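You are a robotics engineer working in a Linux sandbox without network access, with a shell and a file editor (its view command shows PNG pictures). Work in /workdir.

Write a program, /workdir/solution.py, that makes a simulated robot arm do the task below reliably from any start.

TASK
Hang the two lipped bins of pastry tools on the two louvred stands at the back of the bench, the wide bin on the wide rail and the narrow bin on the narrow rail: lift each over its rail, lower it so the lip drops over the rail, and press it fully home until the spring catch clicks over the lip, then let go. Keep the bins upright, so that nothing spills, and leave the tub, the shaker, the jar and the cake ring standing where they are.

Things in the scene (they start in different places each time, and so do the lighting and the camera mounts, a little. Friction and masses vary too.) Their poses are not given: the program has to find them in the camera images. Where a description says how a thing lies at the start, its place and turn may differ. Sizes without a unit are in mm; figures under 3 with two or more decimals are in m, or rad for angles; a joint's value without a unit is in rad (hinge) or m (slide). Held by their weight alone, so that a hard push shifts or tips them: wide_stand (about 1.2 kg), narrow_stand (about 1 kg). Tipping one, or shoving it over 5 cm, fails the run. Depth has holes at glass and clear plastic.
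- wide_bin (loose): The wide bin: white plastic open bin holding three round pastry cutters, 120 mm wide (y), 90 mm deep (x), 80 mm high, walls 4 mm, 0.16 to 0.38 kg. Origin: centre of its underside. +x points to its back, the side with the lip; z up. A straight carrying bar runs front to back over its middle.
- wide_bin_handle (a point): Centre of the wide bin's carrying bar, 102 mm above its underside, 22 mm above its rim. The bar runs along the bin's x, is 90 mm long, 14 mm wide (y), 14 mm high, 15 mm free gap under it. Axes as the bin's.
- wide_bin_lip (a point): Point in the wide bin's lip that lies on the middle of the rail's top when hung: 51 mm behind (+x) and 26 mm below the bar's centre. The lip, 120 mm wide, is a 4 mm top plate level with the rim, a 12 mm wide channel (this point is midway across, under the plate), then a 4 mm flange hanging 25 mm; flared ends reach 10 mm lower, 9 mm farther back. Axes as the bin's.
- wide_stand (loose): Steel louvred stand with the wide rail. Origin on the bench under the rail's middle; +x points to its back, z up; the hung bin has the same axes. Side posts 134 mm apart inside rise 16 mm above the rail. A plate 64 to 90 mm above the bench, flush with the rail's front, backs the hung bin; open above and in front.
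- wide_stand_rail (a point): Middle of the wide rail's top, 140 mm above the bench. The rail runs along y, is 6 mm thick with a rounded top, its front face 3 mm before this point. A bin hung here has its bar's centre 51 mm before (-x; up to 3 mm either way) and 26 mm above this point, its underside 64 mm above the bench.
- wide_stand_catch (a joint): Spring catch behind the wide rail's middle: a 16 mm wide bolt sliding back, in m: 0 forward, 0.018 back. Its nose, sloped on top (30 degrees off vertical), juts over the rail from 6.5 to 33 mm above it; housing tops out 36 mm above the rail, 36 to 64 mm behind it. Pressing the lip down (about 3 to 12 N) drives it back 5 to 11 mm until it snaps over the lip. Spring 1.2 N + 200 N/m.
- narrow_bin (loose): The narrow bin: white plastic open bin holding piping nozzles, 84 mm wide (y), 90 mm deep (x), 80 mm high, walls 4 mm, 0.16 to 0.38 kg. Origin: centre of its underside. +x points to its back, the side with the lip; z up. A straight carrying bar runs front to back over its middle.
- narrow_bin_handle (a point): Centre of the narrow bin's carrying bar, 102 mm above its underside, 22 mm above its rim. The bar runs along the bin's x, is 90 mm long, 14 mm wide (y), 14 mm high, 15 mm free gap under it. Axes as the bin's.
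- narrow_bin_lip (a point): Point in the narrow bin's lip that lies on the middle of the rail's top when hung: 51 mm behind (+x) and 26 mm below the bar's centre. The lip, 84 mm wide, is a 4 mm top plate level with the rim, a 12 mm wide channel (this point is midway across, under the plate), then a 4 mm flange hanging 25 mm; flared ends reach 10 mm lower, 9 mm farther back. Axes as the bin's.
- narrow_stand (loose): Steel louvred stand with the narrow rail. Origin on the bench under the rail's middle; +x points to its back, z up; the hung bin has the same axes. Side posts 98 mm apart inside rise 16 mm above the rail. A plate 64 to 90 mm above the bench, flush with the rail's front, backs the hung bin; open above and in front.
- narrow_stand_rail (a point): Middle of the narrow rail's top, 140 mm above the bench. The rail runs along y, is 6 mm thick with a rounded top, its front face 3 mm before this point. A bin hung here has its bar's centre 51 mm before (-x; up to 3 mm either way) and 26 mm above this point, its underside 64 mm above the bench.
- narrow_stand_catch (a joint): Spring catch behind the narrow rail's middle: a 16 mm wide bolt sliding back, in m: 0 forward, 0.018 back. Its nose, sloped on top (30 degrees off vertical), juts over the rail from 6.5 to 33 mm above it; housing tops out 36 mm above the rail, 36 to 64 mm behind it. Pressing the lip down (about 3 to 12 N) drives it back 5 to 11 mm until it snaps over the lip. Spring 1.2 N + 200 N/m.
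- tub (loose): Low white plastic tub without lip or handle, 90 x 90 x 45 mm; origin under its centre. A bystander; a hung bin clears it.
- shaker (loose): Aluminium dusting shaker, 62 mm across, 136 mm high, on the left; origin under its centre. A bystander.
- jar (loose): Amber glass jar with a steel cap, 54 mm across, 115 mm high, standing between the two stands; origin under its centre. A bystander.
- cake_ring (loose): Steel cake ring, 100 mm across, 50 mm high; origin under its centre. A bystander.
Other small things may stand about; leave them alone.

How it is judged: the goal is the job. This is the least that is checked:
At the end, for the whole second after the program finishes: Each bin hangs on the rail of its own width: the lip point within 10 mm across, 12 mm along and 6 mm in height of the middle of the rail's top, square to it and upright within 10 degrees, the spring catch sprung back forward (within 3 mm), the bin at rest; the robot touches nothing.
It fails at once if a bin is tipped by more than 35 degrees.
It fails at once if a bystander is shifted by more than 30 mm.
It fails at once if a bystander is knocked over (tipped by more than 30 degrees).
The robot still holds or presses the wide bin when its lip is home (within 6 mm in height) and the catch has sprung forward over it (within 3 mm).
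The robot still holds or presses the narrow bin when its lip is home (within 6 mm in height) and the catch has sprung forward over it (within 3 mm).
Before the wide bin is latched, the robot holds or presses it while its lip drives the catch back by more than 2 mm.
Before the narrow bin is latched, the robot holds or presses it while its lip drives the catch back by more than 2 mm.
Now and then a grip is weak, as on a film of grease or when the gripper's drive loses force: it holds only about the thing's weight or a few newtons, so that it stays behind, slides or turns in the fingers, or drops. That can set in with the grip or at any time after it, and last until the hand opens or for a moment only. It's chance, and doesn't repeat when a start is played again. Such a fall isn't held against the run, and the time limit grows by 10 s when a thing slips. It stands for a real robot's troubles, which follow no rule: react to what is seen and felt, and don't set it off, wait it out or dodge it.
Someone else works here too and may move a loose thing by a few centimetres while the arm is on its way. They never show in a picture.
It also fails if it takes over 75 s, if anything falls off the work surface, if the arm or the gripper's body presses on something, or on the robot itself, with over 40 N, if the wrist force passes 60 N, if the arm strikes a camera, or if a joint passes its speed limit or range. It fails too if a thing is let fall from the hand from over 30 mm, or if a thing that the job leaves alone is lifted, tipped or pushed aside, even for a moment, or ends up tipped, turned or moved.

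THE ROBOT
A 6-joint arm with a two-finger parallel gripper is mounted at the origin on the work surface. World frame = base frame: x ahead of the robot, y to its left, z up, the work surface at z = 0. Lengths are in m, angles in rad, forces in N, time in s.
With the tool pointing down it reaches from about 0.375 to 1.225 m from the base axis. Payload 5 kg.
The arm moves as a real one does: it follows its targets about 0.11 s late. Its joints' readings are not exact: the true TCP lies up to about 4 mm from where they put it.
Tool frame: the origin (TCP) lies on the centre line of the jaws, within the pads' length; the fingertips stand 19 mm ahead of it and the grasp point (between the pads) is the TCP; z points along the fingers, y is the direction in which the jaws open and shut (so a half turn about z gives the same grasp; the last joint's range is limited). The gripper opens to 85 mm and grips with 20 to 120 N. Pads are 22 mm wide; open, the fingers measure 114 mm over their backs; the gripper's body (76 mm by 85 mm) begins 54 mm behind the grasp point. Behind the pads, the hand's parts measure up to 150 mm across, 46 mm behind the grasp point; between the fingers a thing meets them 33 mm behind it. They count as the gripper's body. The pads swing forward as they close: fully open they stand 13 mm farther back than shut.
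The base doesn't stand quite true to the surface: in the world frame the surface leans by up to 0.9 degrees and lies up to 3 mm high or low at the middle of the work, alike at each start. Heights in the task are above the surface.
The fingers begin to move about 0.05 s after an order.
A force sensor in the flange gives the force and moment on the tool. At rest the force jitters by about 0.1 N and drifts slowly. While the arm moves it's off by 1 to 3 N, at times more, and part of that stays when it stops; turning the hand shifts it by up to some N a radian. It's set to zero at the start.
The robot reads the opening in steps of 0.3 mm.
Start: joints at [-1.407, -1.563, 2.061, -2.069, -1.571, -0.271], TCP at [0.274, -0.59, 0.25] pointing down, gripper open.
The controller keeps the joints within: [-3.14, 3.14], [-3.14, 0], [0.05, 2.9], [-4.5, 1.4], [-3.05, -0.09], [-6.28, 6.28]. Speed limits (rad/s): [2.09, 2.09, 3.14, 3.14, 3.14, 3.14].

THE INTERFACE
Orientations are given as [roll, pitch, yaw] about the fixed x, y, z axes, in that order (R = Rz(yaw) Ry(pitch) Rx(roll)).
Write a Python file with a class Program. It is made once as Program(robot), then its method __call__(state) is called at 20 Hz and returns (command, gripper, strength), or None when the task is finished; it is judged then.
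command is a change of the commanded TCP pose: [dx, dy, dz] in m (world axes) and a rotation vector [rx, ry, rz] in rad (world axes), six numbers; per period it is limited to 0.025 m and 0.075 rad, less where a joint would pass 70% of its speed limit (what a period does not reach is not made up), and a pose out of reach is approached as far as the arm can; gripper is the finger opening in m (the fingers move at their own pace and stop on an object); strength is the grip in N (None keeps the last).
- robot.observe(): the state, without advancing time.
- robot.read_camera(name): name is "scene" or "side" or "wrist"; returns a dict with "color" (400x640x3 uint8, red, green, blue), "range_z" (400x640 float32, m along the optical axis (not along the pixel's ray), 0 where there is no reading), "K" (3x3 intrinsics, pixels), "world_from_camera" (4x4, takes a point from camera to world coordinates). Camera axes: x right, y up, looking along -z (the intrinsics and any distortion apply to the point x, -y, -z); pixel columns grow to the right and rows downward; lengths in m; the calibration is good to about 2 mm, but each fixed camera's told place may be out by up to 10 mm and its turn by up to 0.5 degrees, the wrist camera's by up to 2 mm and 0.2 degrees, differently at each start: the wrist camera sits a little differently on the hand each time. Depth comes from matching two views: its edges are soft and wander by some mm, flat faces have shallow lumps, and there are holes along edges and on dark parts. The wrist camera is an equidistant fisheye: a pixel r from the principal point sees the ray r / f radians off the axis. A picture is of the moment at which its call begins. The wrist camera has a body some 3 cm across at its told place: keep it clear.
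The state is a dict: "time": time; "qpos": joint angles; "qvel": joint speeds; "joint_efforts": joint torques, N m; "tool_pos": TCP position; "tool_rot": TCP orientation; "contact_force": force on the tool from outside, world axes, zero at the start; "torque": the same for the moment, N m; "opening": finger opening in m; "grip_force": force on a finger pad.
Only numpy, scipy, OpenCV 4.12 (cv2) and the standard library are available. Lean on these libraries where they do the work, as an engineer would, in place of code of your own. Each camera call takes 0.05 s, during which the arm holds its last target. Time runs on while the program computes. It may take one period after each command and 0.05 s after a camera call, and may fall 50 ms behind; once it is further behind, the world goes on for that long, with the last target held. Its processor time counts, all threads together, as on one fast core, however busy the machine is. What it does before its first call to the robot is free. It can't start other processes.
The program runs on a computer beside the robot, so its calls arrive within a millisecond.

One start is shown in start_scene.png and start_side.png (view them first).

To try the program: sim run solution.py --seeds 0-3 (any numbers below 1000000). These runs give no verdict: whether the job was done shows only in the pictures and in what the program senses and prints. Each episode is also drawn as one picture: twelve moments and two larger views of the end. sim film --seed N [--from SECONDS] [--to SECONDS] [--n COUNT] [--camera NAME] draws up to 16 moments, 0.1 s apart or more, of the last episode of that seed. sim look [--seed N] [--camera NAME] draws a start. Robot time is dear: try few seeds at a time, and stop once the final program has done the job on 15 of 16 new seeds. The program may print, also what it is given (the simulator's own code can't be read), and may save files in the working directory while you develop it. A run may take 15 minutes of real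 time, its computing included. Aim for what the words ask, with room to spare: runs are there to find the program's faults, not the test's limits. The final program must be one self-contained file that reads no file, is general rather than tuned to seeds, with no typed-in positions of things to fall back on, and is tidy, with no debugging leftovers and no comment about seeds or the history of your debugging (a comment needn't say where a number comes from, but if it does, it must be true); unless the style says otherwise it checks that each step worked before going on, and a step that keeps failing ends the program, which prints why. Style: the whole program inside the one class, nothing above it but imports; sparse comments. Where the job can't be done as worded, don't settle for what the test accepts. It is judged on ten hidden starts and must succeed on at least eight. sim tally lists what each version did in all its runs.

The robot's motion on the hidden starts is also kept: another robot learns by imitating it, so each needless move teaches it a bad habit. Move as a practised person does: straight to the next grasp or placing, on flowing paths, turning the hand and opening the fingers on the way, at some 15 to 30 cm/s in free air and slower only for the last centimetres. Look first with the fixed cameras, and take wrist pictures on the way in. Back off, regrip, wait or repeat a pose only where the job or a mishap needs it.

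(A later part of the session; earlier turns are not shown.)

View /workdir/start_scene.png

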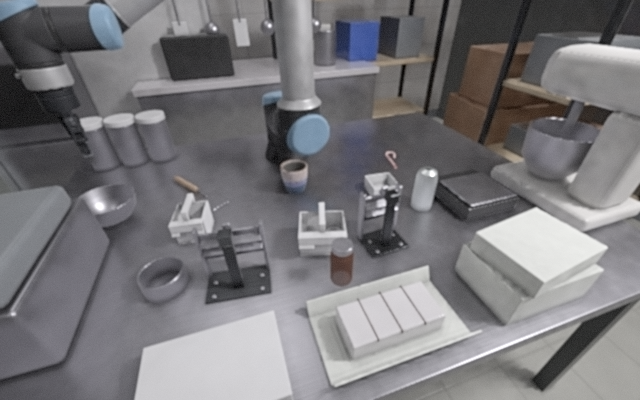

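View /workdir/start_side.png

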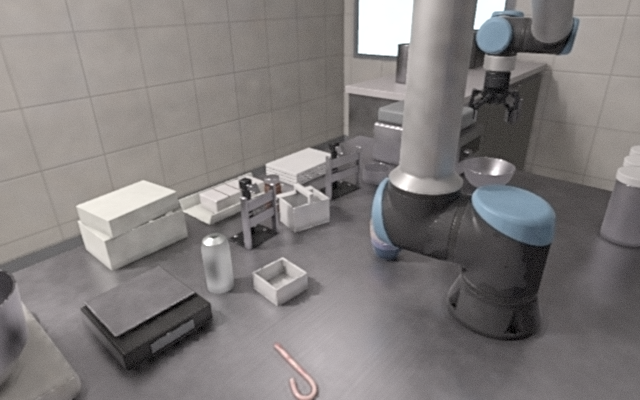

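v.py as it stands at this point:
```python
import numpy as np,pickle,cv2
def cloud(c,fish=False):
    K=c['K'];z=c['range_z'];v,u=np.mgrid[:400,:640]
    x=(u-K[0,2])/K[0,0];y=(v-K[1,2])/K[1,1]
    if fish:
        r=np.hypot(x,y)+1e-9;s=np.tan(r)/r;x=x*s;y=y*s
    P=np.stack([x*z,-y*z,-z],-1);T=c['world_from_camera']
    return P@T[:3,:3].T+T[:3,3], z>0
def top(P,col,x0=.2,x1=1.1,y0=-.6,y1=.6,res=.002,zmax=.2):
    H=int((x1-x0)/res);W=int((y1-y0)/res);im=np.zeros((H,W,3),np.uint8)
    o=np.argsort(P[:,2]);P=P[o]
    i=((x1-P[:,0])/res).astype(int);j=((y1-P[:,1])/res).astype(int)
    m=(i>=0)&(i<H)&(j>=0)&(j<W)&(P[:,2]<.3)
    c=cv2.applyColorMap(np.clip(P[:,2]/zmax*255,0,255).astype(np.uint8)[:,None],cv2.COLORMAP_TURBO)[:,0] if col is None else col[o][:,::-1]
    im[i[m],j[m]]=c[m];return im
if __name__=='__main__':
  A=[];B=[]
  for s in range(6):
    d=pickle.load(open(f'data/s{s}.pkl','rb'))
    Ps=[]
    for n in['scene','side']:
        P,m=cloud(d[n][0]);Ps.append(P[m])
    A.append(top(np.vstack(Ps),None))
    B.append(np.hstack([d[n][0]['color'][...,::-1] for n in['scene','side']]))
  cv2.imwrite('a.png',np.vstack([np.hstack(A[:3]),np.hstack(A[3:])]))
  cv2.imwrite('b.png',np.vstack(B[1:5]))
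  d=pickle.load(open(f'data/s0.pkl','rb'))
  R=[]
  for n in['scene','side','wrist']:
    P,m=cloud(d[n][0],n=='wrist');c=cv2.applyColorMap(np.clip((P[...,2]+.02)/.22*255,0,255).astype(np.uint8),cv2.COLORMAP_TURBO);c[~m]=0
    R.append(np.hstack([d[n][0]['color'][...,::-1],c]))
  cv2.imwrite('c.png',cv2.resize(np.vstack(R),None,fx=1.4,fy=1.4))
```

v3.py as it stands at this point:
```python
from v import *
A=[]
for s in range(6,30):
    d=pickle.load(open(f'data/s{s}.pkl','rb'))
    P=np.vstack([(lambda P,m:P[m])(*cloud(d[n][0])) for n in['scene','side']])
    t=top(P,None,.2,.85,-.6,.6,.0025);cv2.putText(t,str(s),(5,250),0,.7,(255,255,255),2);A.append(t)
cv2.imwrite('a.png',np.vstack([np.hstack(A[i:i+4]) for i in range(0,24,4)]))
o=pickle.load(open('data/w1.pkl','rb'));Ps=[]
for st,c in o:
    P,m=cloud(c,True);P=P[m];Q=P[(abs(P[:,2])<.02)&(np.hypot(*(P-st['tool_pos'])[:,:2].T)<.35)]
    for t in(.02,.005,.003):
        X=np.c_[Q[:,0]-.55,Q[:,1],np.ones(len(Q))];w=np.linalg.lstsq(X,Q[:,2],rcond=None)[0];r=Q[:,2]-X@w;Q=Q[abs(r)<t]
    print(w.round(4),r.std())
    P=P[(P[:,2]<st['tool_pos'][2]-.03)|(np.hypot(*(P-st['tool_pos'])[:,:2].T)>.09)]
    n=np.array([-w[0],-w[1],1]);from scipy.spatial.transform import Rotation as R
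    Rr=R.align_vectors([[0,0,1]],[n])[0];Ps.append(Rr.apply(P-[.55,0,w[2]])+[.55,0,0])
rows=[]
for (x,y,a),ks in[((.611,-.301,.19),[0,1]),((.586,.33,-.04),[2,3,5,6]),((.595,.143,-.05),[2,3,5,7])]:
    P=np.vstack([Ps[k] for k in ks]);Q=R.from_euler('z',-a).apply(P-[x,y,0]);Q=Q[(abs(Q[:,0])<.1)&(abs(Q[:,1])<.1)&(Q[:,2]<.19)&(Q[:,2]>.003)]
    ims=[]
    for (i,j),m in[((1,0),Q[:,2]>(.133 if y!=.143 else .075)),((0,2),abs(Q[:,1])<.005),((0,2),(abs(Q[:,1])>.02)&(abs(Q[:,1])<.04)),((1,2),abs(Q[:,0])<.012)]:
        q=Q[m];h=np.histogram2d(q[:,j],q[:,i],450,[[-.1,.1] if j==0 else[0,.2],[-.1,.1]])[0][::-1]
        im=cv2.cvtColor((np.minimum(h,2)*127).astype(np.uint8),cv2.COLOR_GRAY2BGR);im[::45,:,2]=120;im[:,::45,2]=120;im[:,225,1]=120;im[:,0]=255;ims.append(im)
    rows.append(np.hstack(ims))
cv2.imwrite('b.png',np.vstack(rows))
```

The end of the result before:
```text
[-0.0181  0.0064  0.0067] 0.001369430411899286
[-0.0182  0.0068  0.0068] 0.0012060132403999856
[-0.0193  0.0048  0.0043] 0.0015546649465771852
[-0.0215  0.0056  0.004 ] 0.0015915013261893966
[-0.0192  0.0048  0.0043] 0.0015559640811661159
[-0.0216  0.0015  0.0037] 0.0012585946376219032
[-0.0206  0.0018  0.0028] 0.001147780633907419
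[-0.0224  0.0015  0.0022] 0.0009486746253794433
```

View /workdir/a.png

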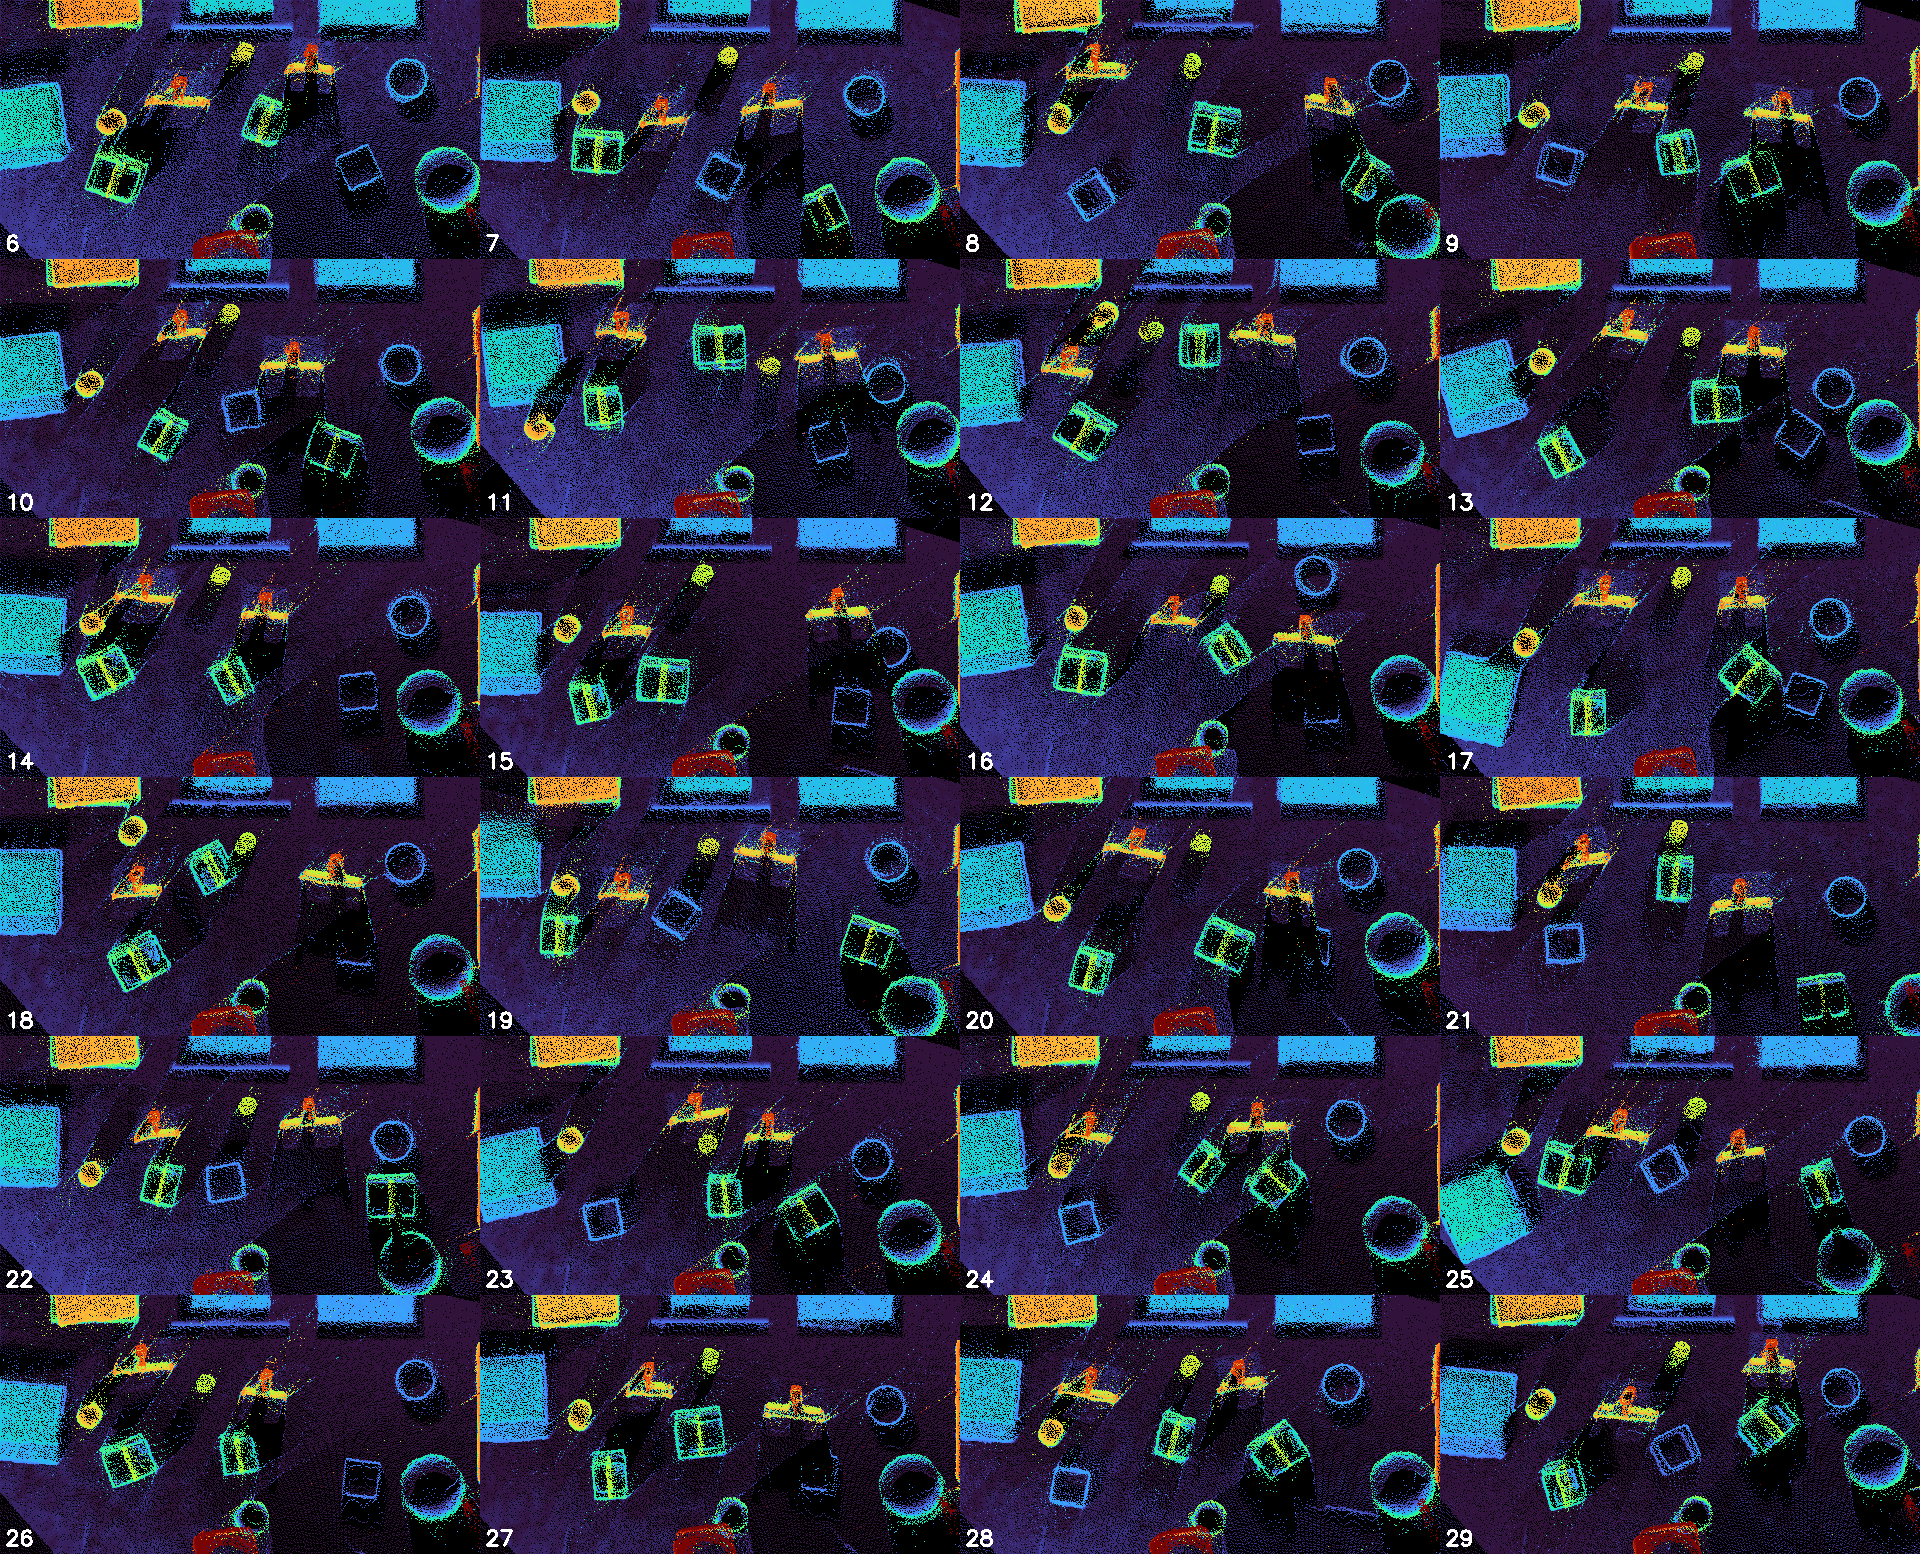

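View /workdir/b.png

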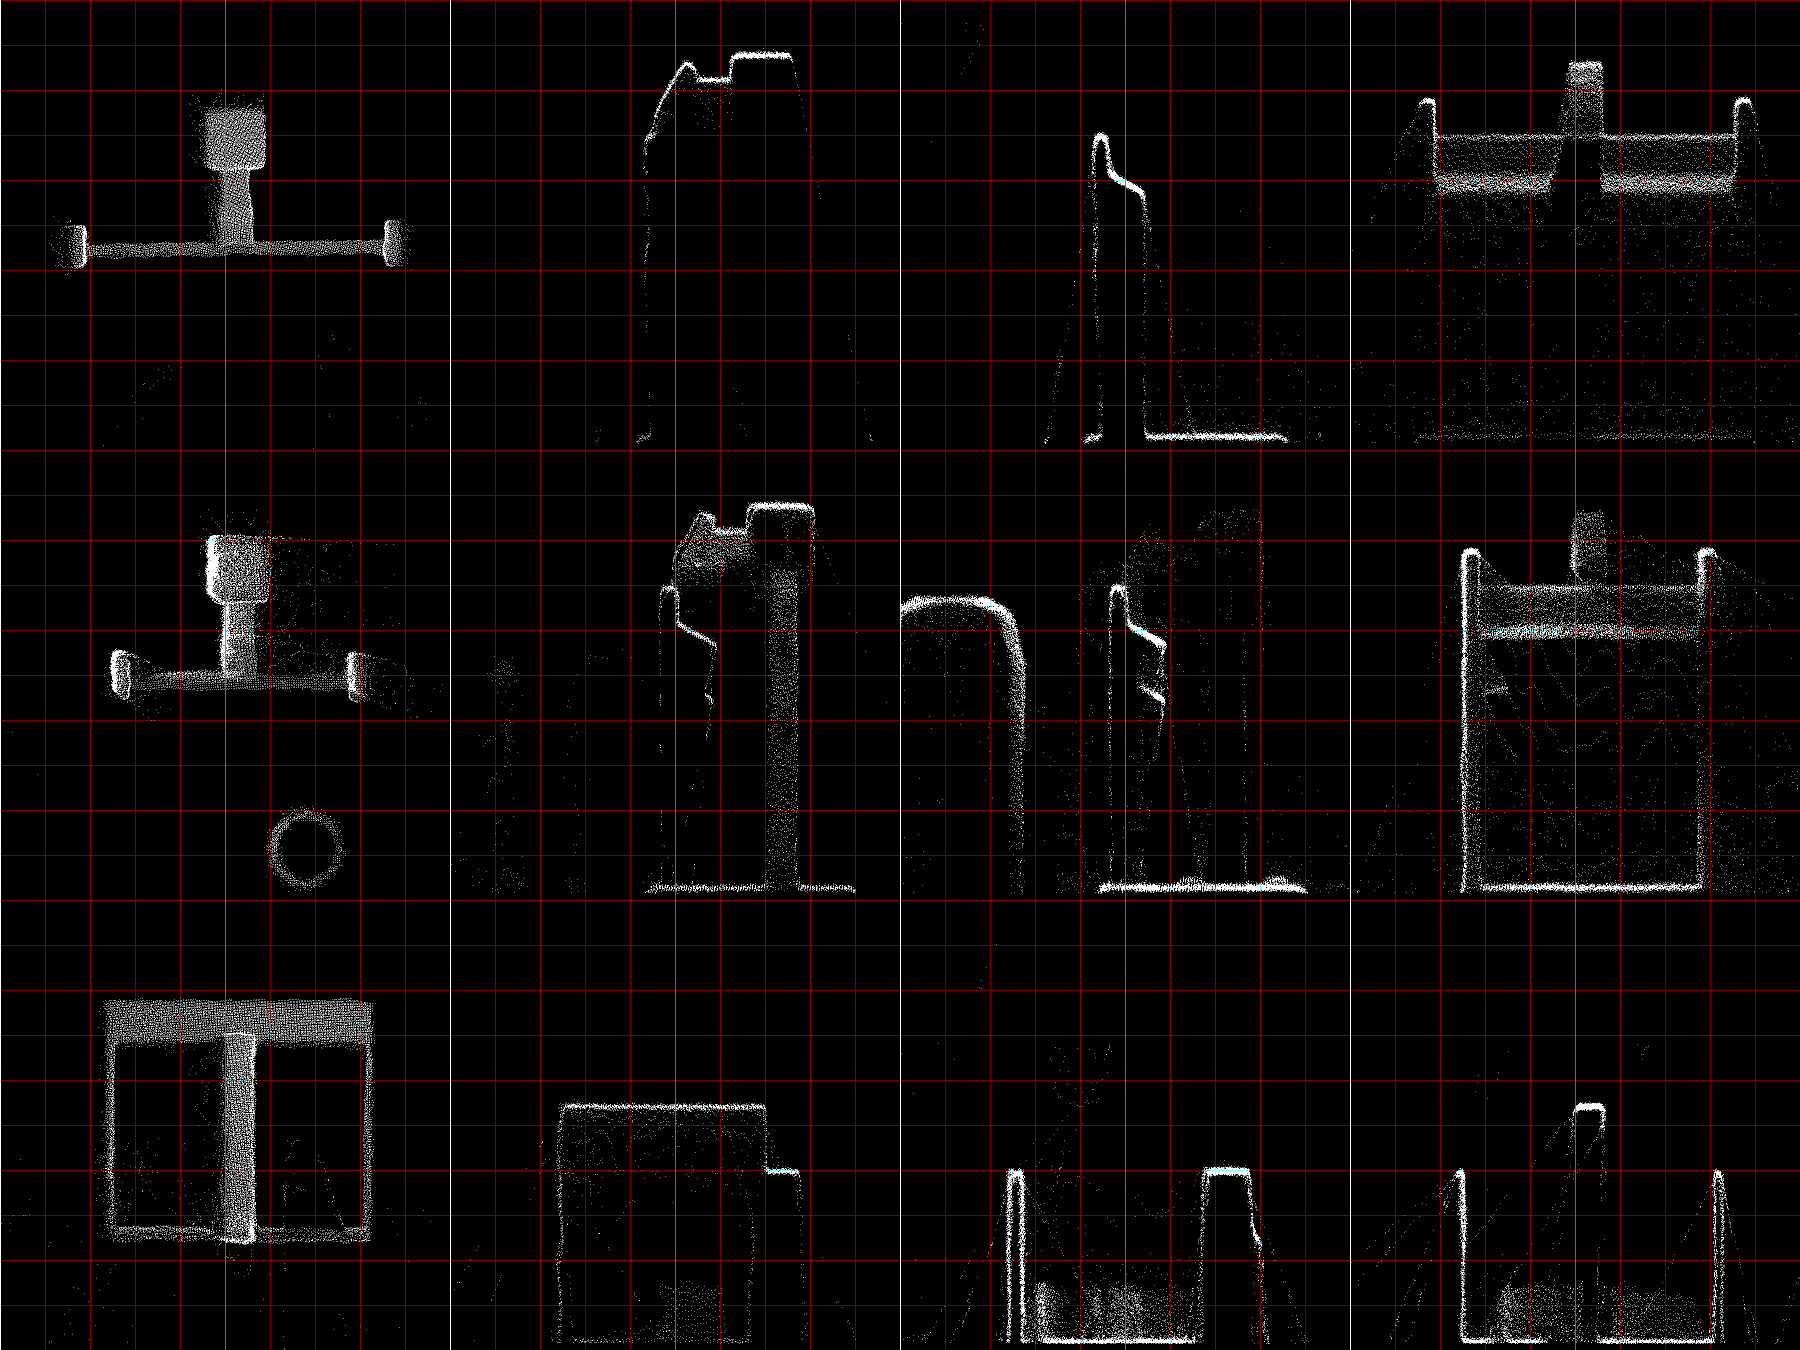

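```bash
cd /workdir; cat > solution.py <<'E'
from collections import deque
from itertools import product
from types import SimpleNamespace

import cv2
import numpy as np
from scipy import ndimage
from scipy.optimize import least_squares
from scipy.spatial import cKDTree
from scipy.spatial.transform import Rotation


class Program:
    """Hangs each bin on the rail of its own width.

    Poses are [x, y, z, roll, pitch, yaw] in the bench frame: the world frame
    levelled to the bench. The hand frame is the tool frame turned z-up.
    """

    DT = 0.05
    CELL = 0.004

    class Mishap(Exception):
        """A step went wrong and may be tried again."""

    class Stop(Exception):
        """The job cannot go on."""

    def __init__(self, robot):
        self.robot = robot
        self.bins = [self._bin_model("wide bin", 0.060), self._bin_model("narrow bin", 0.042)]
        self.stands = [self._stand_model("wide stand", 0.067), self._stand_model("narrow stand", 0.049)]
        self.bench = np.zeros(6)
        self.rays = {}

    # Geometry

    @staticmethod
    def _rot(pose):
        return Rotation.from_euler("xyz", pose[3:])

    def _out_of(self, pose, points):
        return points @ self._rot(pose).as_matrix().T + pose[:3]

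    def _into(self, pose, points):
        return (points - pose[:3]) @ self._rot(pose).as_matrix()

    def _chain(self, a, b):
        return np.r_[self._out_of(a, b[:3]), (self._rot(a) * self._rot(b)).as_euler("xyz")]

    def _relative(self, a, b):
        return np.r_[self._into(a, b[:3]), (self._rot(a).inv() * self._rot(b)).as_euler("xyz")]

    def _offset(self, pose, x=0.0, y=0.0, z=0.0, yaw=0.0):
        return self._chain(pose, np.array([x, y, z, 0, 0, yaw]))

    @staticmethod
    def _box_distance(coords, box):
        gaps = [np.maximum(lo - c, c - hi) for c, lo, hi in zip(coords, box[::2], box[1::2])]
        outside = np.sqrt(sum(np.maximum(g, 0) ** 2 for g in gaps))
        return outside + np.minimum(np.maximum.reduce(np.broadcast_arrays(*gaps)), 0)

    # Models: boxes are (x0, x1, y0, y1, z0, z1)

    def _bin_model(self, name, half):
        lower = [(-0.045, -0.041, -half, half, 0, 0.08),
                 (0.041, 0.061, -half, half, 0, 0.08),
                 (-0.045, 0.045, half - 0.004, half, 0, 0.08),
                 (-0.045, 0.045, -half, 0.004 - half, 0, 0.08)]
        upper = [(-0.045, 0.045, -0.007, 0.007, 0.095, 0.109)]
        other = [(x, x + 0.004, -0.007, 0.007, 0, 0.109) for x in (-0.045, 0.041)]
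        return self._model(name, half, (-0.045, 0.07, -half, half), lower, upper, other, (0.066, 0.092, 0.122))

    def _stand_model(self, name, half):
        outer = half + 0.008
        lower = [(-0.003, 0.003, -half, half, 0, 0.14),
                 (-0.008, 0.012, half, outer, 0, 0.156),
                 (-0.008, 0.012, -outer, -half, 0, 0.156)]
        upper = [(0.036, 0.064, -0.014, 0.014, 0.142, 0.176),
                 (0.02, 0.036, -0.007, 0.007, 0.149, 0.165),
                 (0.016, 0.02, -0.008, 0.008, 0.147, 0.172)]
        other = [(0.002 + (z - 0.0015) * np.tan(np.pi / 6), 0.02, -0.008, 0.008, 0.1465, 0.1465 + z)
                 for z in np.arange(0.003, 0.025, 0.003)]
        other.append((0.043, 0.057, -0.01, 0.01, 0, 0.15))
        return self._model(name, half, (-0.01, 0.085, -outer, outer), lower, upper, other, (0.127, 0.158, 0.19))

    def _model(self, name, half, outline, lower, upper, other, levels):
        """A distance field for fitting, and top views of two height bands for searching."""
        corner = np.array([outline[0] - 0.02, outline[2] - 0.02, levels[0] - 0.015])
        far = [outline[1] + 0.02, outline[3] + 0.02, levels[2] + 0.005]
        grid = np.ix_(*[np.arange(a, b, 0.001, dtype=np.float32) for a, b in zip(corner, far)])
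        field = np.minimum.reduce([self._box_distance(grid, box) for box in lower + upper + other])
        tops = [np.array([(x, y, b[5]) for b in boxes for x in np.arange(b[0] + 0.002, b[1], 0.004)
                          for y in np.arange(b[2] + 0.002, b[3], 0.004)]) for boxes in (lower, upper)]
        yaws = np.radians(np.arange(-90, 91, 6))
        u, v = np.mgrid[-26:27, -26:27] * self.CELL
        templates = []
        for yaw in yaws:
            xy = (u * np.cos(yaw) + v * np.sin(yaw), v * np.cos(yaw) - u * np.sin(yaw))
            bands = []
            for boxes, solid in ((lower, lower + upper), (upper, upper)):
                on, off = (np.min([self._box_distance(xy, b) for b in bs], axis=0) for bs in (boxes, solid))
                full = np.exp(-(np.maximum(on, 0) / 0.003) ** 2)
                empty = (off > 0.008) & (self._box_distance(xy, outline) < 0.022)
                bands.append(full / full.sum() - 1.5 * empty / empty.sum())
            templates.append((np.dstack(bands) * [0.6, 0.4]).astype(np.float32))
        return SimpleNamespace(name=name, half=half, outline=outline, levels=levels, corner=corner, field=field,
                               tops=tops, yaws=yaws, templates=templates, pose=None, seen=-np.inf)

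    # Perception

    def _cloud(self, camera):
        """Bench-frame points of one picture, and which of them are not smeared over an edge."""
        shot = self.robot.read_camera(camera)
        depth, k, mount = shot["range_z"], shot["K"], shot["world_from_camera"]
        if camera not in self.rays:
            v, u = np.indices(depth.shape)
            x, y = (u - k[0, 2]) / k[0, 0], (v - k[1, 2]) / k[1, 1]
            r = np.hypot(x, y) + 1e-9
            scale = np.tan(r) / r if camera == "wrist" else 1
            self.rays[camera] = np.stack([x * scale, -y * scale, -np.ones_like(x)]).reshape(3, -1).astype(np.float32)
        smooth = cv2.morphologyEx(depth, cv2.MORPH_GRADIENT, np.ones((3, 3))) < 0.025 * depth
        turn = (self._rot(self.bench).as_matrix().T @ mount[:3, :3]).astype(np.float32)
        points = (turn @ (self.rays[camera] * depth.ravel())).T + self._into(self.bench, mount[:3, 3])
        keep = np.flatnonzero((depth.ravel() > 0) & (depth.ravel() < 1.7) & (np.abs(points[:, 2] - 0.16) < 0.2))
        return points[keep], smooth.ravel()[keep]

    @staticmethod
    def _bench_plane(points):
        sample = points[::40]
        design = np.c_[sample[:, :2], np.ones(len(sample))]
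        plane = np.zeros(3)
        for band in (0.03, 0.015, 0.008, 0.005, 0.004):
            near = np.abs(sample[:, 2] - design @ plane) < band
            plane = np.linalg.lstsq(design[near], sample[near, 2], rcond=None)[0]
        return np.array([0, 0, plane[2], plane[1], -plane[0], 0])

    def _height_map(self, points, corner, size):
        shape = np.ceil(np.divide(size, self.CELL)).astype(int)
        i, j = np.rint((points[:, :2] - corner) / self.CELL).astype(int).T
        inside = (i >= 0) & (i < shape[0]) & (j >= 0) & (j < shape[1])
        heights = np.zeros(shape.prod())
        np.maximum.at(heights, (i * shape[1] + j)[inside], points[inside, 2])
        return heights.reshape(shape).astype(np.float32)

    def _search(self, thing, points, corner, size, count=1):
        """The best matches of the thing's top view within an area, as (score, pose)."""
        heights = self._height_map(points, corner, size)
        low, middle, high = thing.levels
        bands = np.dstack([(heights > low - 0.006) & (heights <= middle),
                           (heights > middle) & (heights < high)]).astype(np.float32)
        scores = np.array([cv2.matchTemplate(bands, t, cv2.TM_CCORR) for t in thing.templates])
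        best = scores.max(axis=0)
        matches = []
        for _ in range(count):
            _, score, _, (j, i) = cv2.minMaxLoc(best)
            xy = corner + (np.array([i, j]) + len(thing.templates[0]) // 2) * self.CELL
            matches.append((score, np.r_[xy, 0, 0, 0, thing.yaws[scores[:, i, j].argmax()]]))
            cv2.circle(best, (j, i), 16, -1, -1)
        return matches

    def _surface_distance(self, thing, pose, points):
        index = (self._into(pose, points) - thing.corner).T / 0.001
        return ndimage.map_coordinates(thing.field, index, output=float, order=1, mode="nearest")

    def _fit(self, thing, pose, points, free=(0, 1, 2, 5), noise=0.001):
        """Refines a pose; also gives the share of points explained and of each band seen."""
        local = self._into(pose, points)
        points = points[(self._box_distance(local.T[:2], thing.outline) < 0.012)
                        & (local[:, 2] > thing.levels[0] + 0.003) & (local[:, 2] < thing.levels[2])]
        if len(points) < 60:
            return SimpleNamespace(pose=pose, explained=0, lower=0, upper=0)
        sample = points[::len(points) // 900 + 1]
        axes = np.diag([1, 1, 1, 15, 15, 15])[list(free)] * 0.001

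        def residuals(step):
            return np.r_[self._surface_distance(thing, pose + step @ axes, sample) / noise, 0.1 * step]

        pose = pose + least_squares(residuals, np.zeros(len(free)), loss="cauchy", ftol=1e-4,
                                    x_scale=4, max_nfev=20).x @ axes
        tree = cKDTree(points[::len(points) // 4000 + 1], balanced_tree=False)
        lower, upper = (np.mean(tree.query(self._out_of(pose, top))[0] < 0.002 + 2 * noise) for top in thing.tops)
        explained = np.mean(np.abs(self._surface_distance(thing, pose, sample)) < 2.5 * noise)
        return SimpleNamespace(pose=pose, explained=explained, lower=lower, upper=upper)

    def _overview(self):
        """What stands on the bench, from both fixed cameras, levelled and brought into register."""
        views, planes = [], []
        for camera in ("scene", "side"):
            points, solid = self._cloud(camera)
            planes.append(self._bench_plane(points))
            points = self._into(planes[-1], points)
            keep = (points[:, 2] > 0.015) & (np.hypot(points[:, 0], points[:, 1]) > 0.28)
            views.append((points[keep], solid[keep]))
        scene, side = (cv2.GaussianBlur(np.minimum(self._height_map(p, *self.AREA), 0.18), (0, 0), 1) for p, _ in views)
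        j, i = cv2.minMaxLoc(cv2.matchTemplate(scene, side[8:-8, 8:-8], cv2.TM_CCORR))[3]
        views[1][0][:, :2] += (np.array([i, j]) - 8) * self.CELL
        points, solid = (np.concatenate(part) for part in zip(*views))
        return points, solid, np.mean(planes, axis=0)

    AREA = (np.array([0.14, -0.68]), (0.76, 1.36))

    def _survey(self):
        points, solid, self.bench = self._overview()
        for pair in (self.stands, self.bins):
            options = product(*(self._search(thing, points, *self.AREA, count=3) for thing in pair))
            apart = [o for o in options if np.linalg.norm(o[0][1][:2] - o[1][1][:2]) > 0.08]
            for thing, (score, pose) in zip(pair, max(apart, key=lambda o: o[0][0] + o[1][0])):
                thing.fit = self._fit(thing, pose, points, noise=0.003)
                thing.pose = thing.fit.pose
                thing.score = score
                thing.margin = np.diff(sorted(o[0][0] + o[1][0] for o in apart))[-1]
        self.clutter = points[solid]
        self.allp = points
E
cat > t1.py <<'E'
import os;os.environ['OPENBLAS_NUM_THREADS']='1'
from v import *
import time
from solution import Program
cv2.setNumThreads(1)
class Rb:
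    def read_camera(s,n): return s.d[n][0]
    def observe(s): return s.d['state']
r=Rb();r.d=pickle.load(open(f'data/s0.pkl','rb'));t=time.time();p=Program(r);print(time.time()-t);A=[]
for s in range(30):
    r.d=pickle.load(open(f'data/s{s}.pkl','rb'));p.bench=np.zeros(6);t=time.process_time();p._survey();t=time.process_time()-t
    im=top(p.clutter,None,.2,.85,-.6,.6,.0025);cv2.putText(im,str(s),(5,250),0,.7,(255,255,255),2)
    for th in p.bins+p.stands:
      for o in [th.outline]+([(-.096,-.006,-th.half+.007,th.half-.007)] if 'stand' in th.name else []):
        q=p._out_of(th.pose,np.array([[o[0],o[2],0],[o[1],o[2],0],[o[1],o[3],0],[o[0],o[3],0]]))
        cv2.polylines(im,[np.c_[(.6-q[:,1])/.0025,(.85-q[:,0])/.0025].astype(np.int32)],True,(255,255,255) if 'wide' in th.name else (255,0,255))
    A.append(im);print(s,'%.2f'%t,p.bench[2:5].round(4),' | '.join('%.2f m%.2f e%.2f z%.0f'%(th.score,th.margin,th.fit.explained,th.pose[2]*1e3) for th in p.bins+p.stands))
A+=[A[0]*0]*2
cv2.imwrite('a.png',np.vstack([np.hstack(A[i:i+4]) for i in range(0,32,4)]))
E
python3 t1.py
```

View /workdir/a.png

```text
1.178990125656128
0 0.83 [0.013  0.0041 0.0188] 0.47 m0.27 e0.95 z-1 | 0.52 m0.27 e0.85 z-3 | 0.61 m0.13 e0.86 z-3 | 0.68 m0.13 e0.84 z-3
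1 0.78 [0.0057 0.001  0.0146] 0.63 m0.42 e0.89 z-2 | 0.70 m0.42 e0.92 z-2 | 0.67 m0.20 e0.92 z-1 | 0.69 m0.20 e0.89 z-2
2 0.79 [0.0078 0.0044 0.011 ] 0.51 m0.30 e0.92 z-0 | 0.62 m0.30 e0.90 z-1 | 0.66 m0.16 e0.91 z-1 | 0.70 m0.16 e0.87 z-1
3 0.79 [ 0.009  -0.005   0.0119] 0.56 m0.25 e0.84 z-1 | 0.47 m0.25 e0.92 z-1 | 0.71 m0.22 e0.90 z0 | 0.67 m0.22 e0.86 z-0
4 0.79 [0.0118 0.0008 0.0177] 0.56 m0.32 e0.87 z-1 | 0.52 m0.32 e0.93 z-1 | 0.68 m0.19 e0.88 z-2 | 0.67 m0.19 e0.89 z-0
5 0.81 [0.0138 0.0001 0.0144] 0.60 m0.36 e0.86 z-2 | 0.57 m0.36 e0.87 z-2 | 0.65 m0.13 e0.88 z-1 | 0.61 m0.13 e0.87 z-0
6 0.81 [0.0123 0.0002 0.0095] 0.68 m0.40 e0.90 z-2 | 0.62 m0.40 e0.88 z-1 | 0.74 m0.17 e0.90 z-1 | 0.70 m0.17 e0.92 z-1
7 0.78 [0.0123 0.0009 0.0162] 0.62 m0.27 e0.88 z-2 | 0.49 m0.27 e0.96 z-2 | 0.63 m0.16 e0.88 z-3 | 0.67 m0.16 e0.87 z-1
8 0.80 [ 0.0074 -0.0044  0.0125] 0.57 m0.26 e0.83 z-1 | 0.48 m0.26 e0.91 z-1 | 0.64 m0.20 e0.85 z-0 | 0.67 m0.20 e0.90 z1
9 0.75 [0.0033 0.0057 0.0146] 0.51 m0.29 e0.90 z-1 | 0.58 m0.29 e0.88 z-1 | 0.65 m0.18 e0.88 z-2 | 0.66 m0.18 e0.86 z-0
10 0.73 [0.0075 0.0041 0.013 ] 0.46 m0.26 e0.91 z-1 | 0.57 m0.26 e0.87 z-1 | 0.62 m0.12 e0.85 z-1 | 0.68 m0.12 e0.89 z-2
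11 0.76 [ 0.0123 -0.0014  0.0151] 0.64 m0.37 e0.93 z-2 | 0.61 m0.37 e0.92 z-1 | 0.68 m0.16 e0.92 z-0 | 0.70 m0.16 e0.94 z-1
12 0.78 [ 0.0069 -0.0041  0.0114] 0.55 m0.36 e0.89 z-1 | 0.56 m0.36 e0.86 z-1 | 0.65 m0.16 e0.91 z-2 | 0.69 m0.16 e0.87 z-0
13 0.81 [ 0.0086 -0.0015  0.0167] 0.52 m0.32 e0.86 z-1 | 0.59 m0.32 e0.90 z-1 | 0.69 m0.16 e0.92 z-1 | 0.66 m0.16 e0.92 z-0
14 0.79 [0.008  0.0038 0.011 ] 0.58 m0.32 e0.85 z-1 | 0.54 m0.32 e0.86 z-1 | 0.70 m0.18 e0.92 z-1 | 0.64 m0.18 e0.88 z-0
15 0.82 [0.0063 0.0025 0.0152] 0.55 m0.33 e0.88 z-1 | 0.56 m0.33 e0.89 z-2 | 0.65 m0.16 e0.91 z0 | 0.67 m0.16 e0.90 z-1
16 0.79 [0.0085 0.0017 0.0111] 0.65 m0.36 e0.92 z-2 | 0.57 m0.36 e0.86 z-1 | 0.62 m0.15 e0.89 z-3 | 0.62 m0.15 e0.87 z-2
17 0.79 [ 0.0109 -0.0022  0.0133] 0.61 m0.38 e0.88 z-1 | 0.59 m0.38 e0.91 z-2 | 0.73 m0.13 e0.91 z-1 | 0.67 m0.13 e0.92 z0
18 0.80 [0.004  0.0047 0.0112] 0.59 m0.36 e0.89 z-1 | 0.59 m0.36 e0.90 z-0 | 0.69 m0.17 e0.87 z-1 | 0.70 m0.17 e0.87 z-3
19 0.76 [0.012  0.0001 0.0158] 0.53 m0.32 e0.95 z-0 | 0.58 m0.32 e0.88 z-1 | 0.68 m0.17 e0.91 z-2 | 0.68 m0.17 e0.88 z-2
20 0.77 [ 0.0063 -0.0026  0.0089] 0.59 m0.38 e0.83 z-2 | 0.70 m0.38 e0.89 z-1 | 0.75 m0.20 e0.91 z-1 | 0.58 m0.20 e0.83 z1
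21 0.80 [0.0056 0.0028 0.0134] 0.38 m0.17 e0.95 z-1 | 0.60 m0.17 e0.84 z0 | 0.66 m0.17 e0.90 z-1 | 0.66 m0.17 e0.86 z-1
22 0.78 [0.0108 0.0024 0.0182] 0.60 m0.37 e0.95 z0 | 0.59 m0.37 e0.86 z-2 | 0.65 m0.14 e0.89 z-1 | 0.68 m0.14 e0.85 z-1
23 0.78 [0.0071 0.0017 0.015 ] 0.48 m0.29 e0.91 z-0 | 0.55 m0.29 e0.87 z-2 | 0.70 m0.17 e0.89 z-0 | 0.62 m0.17 e0.86 z-1
24 0.81 [ 0.006  -0.0023  0.0101] 0.49 m0.27 e0.83 z-1 | 0.58 m0.27 e0.86 z-2 | 0.70 m0.21 e0.90 z-0 | 0.68 m0.21 e0.86 z-2
25 0.77 [0.0075 0.0008 0.0136] 0.57 m0.36 e0.89 z-2 | 0.58 m0.36 e0.92 z-1 | 0.68 m0.12 e0.86 z-1 | 0.64 m0.12 e0.87 z-1
26 0.77 [0.0036 0.0033 0.0116] 0.55 m0.32 e0.87 z-1 | 0.54 m0.32 e0.85 z-2 | 0.72 m0.19 e0.91 z-1 | 0.66 m0.19 e0.88 z-1
27 0.79 [ 0.0047 -0.0004  0.0133] 0.60 m0.39 e0.89 z-1 | 0.61 m0.39 e0.90 z-1 | 0.65 m0.18 e0.93 z-2 | 0.69 m0.18 e0.90 z-2
28 0.77 [0.0102 0.0009 0.017 ] 0.56 m0.35 e0.87 z-0 | 0.60 m0.35 e0.90 z-2 | 0.71 m0.17 e0.89 z-1 | 0.64 m0.17 e0.88 z0
29 0.79 [0.0039 0.0019 0.0154] 0.55 m0.32 e0.81 z-1 | 0.52 m0.32 e0.88 z-1 | 0.68 m0.14 e0.88 z-2 | 0.65 m0.14 e0.92 z0
```

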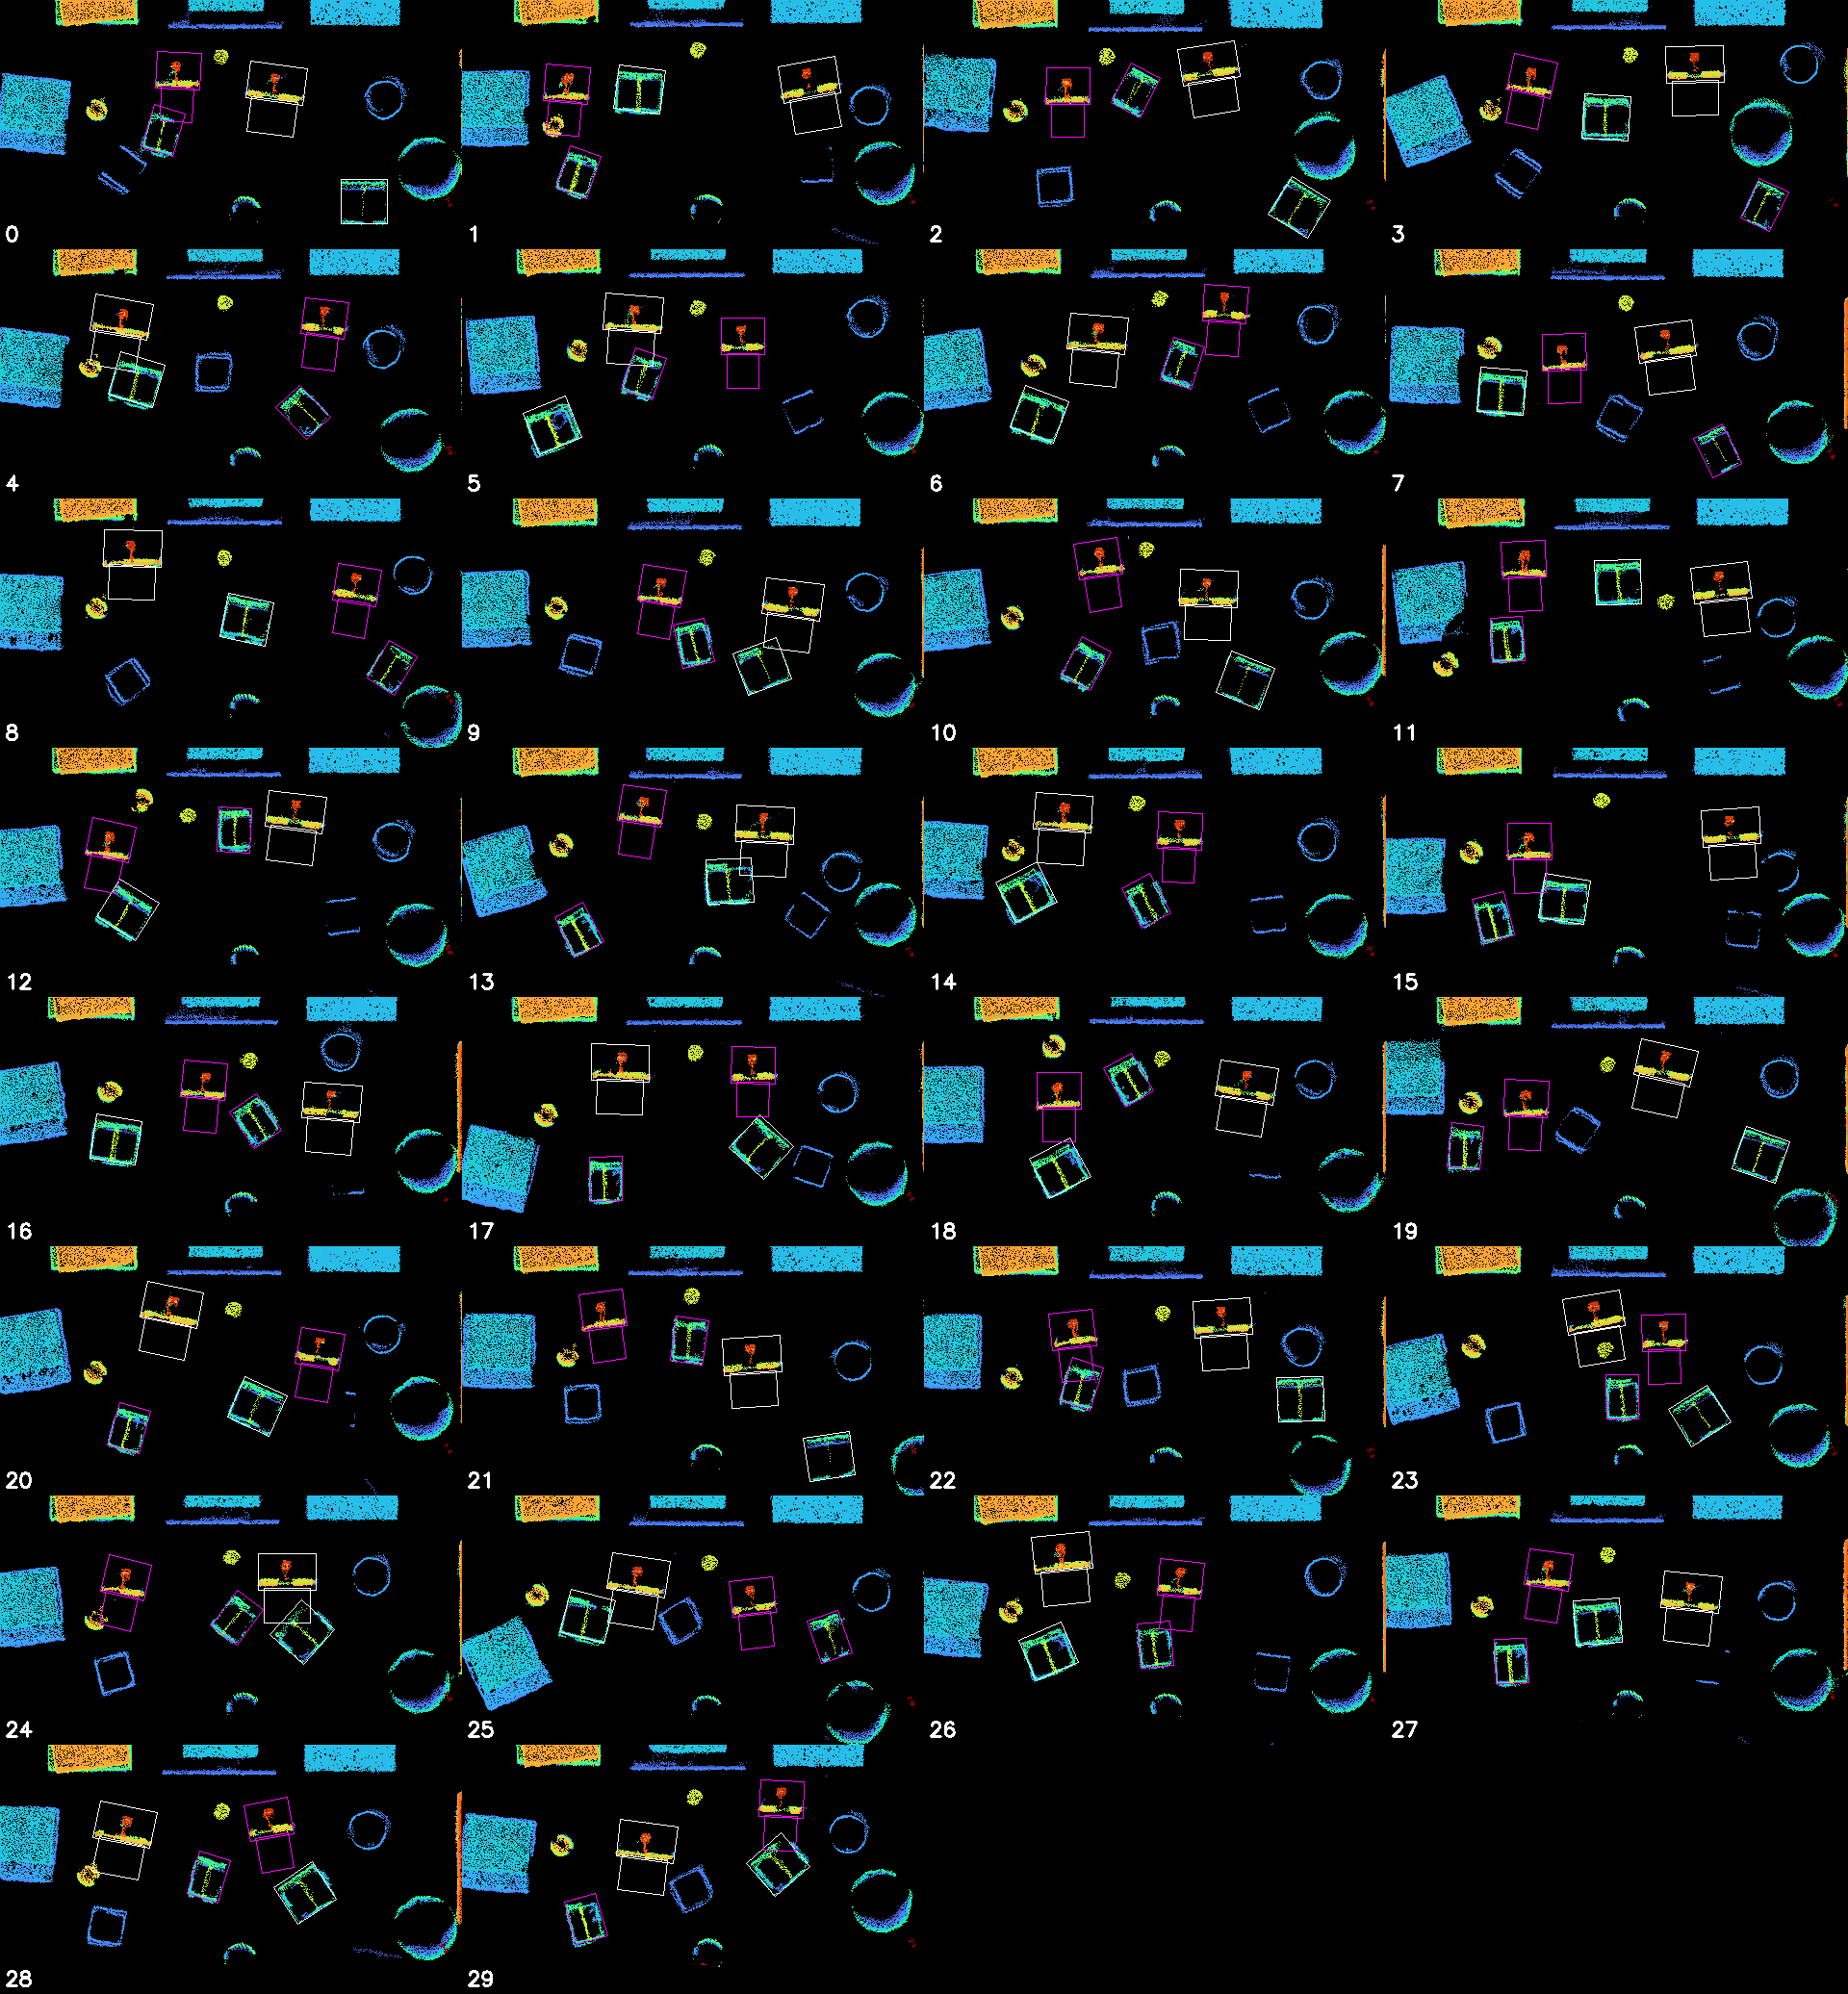

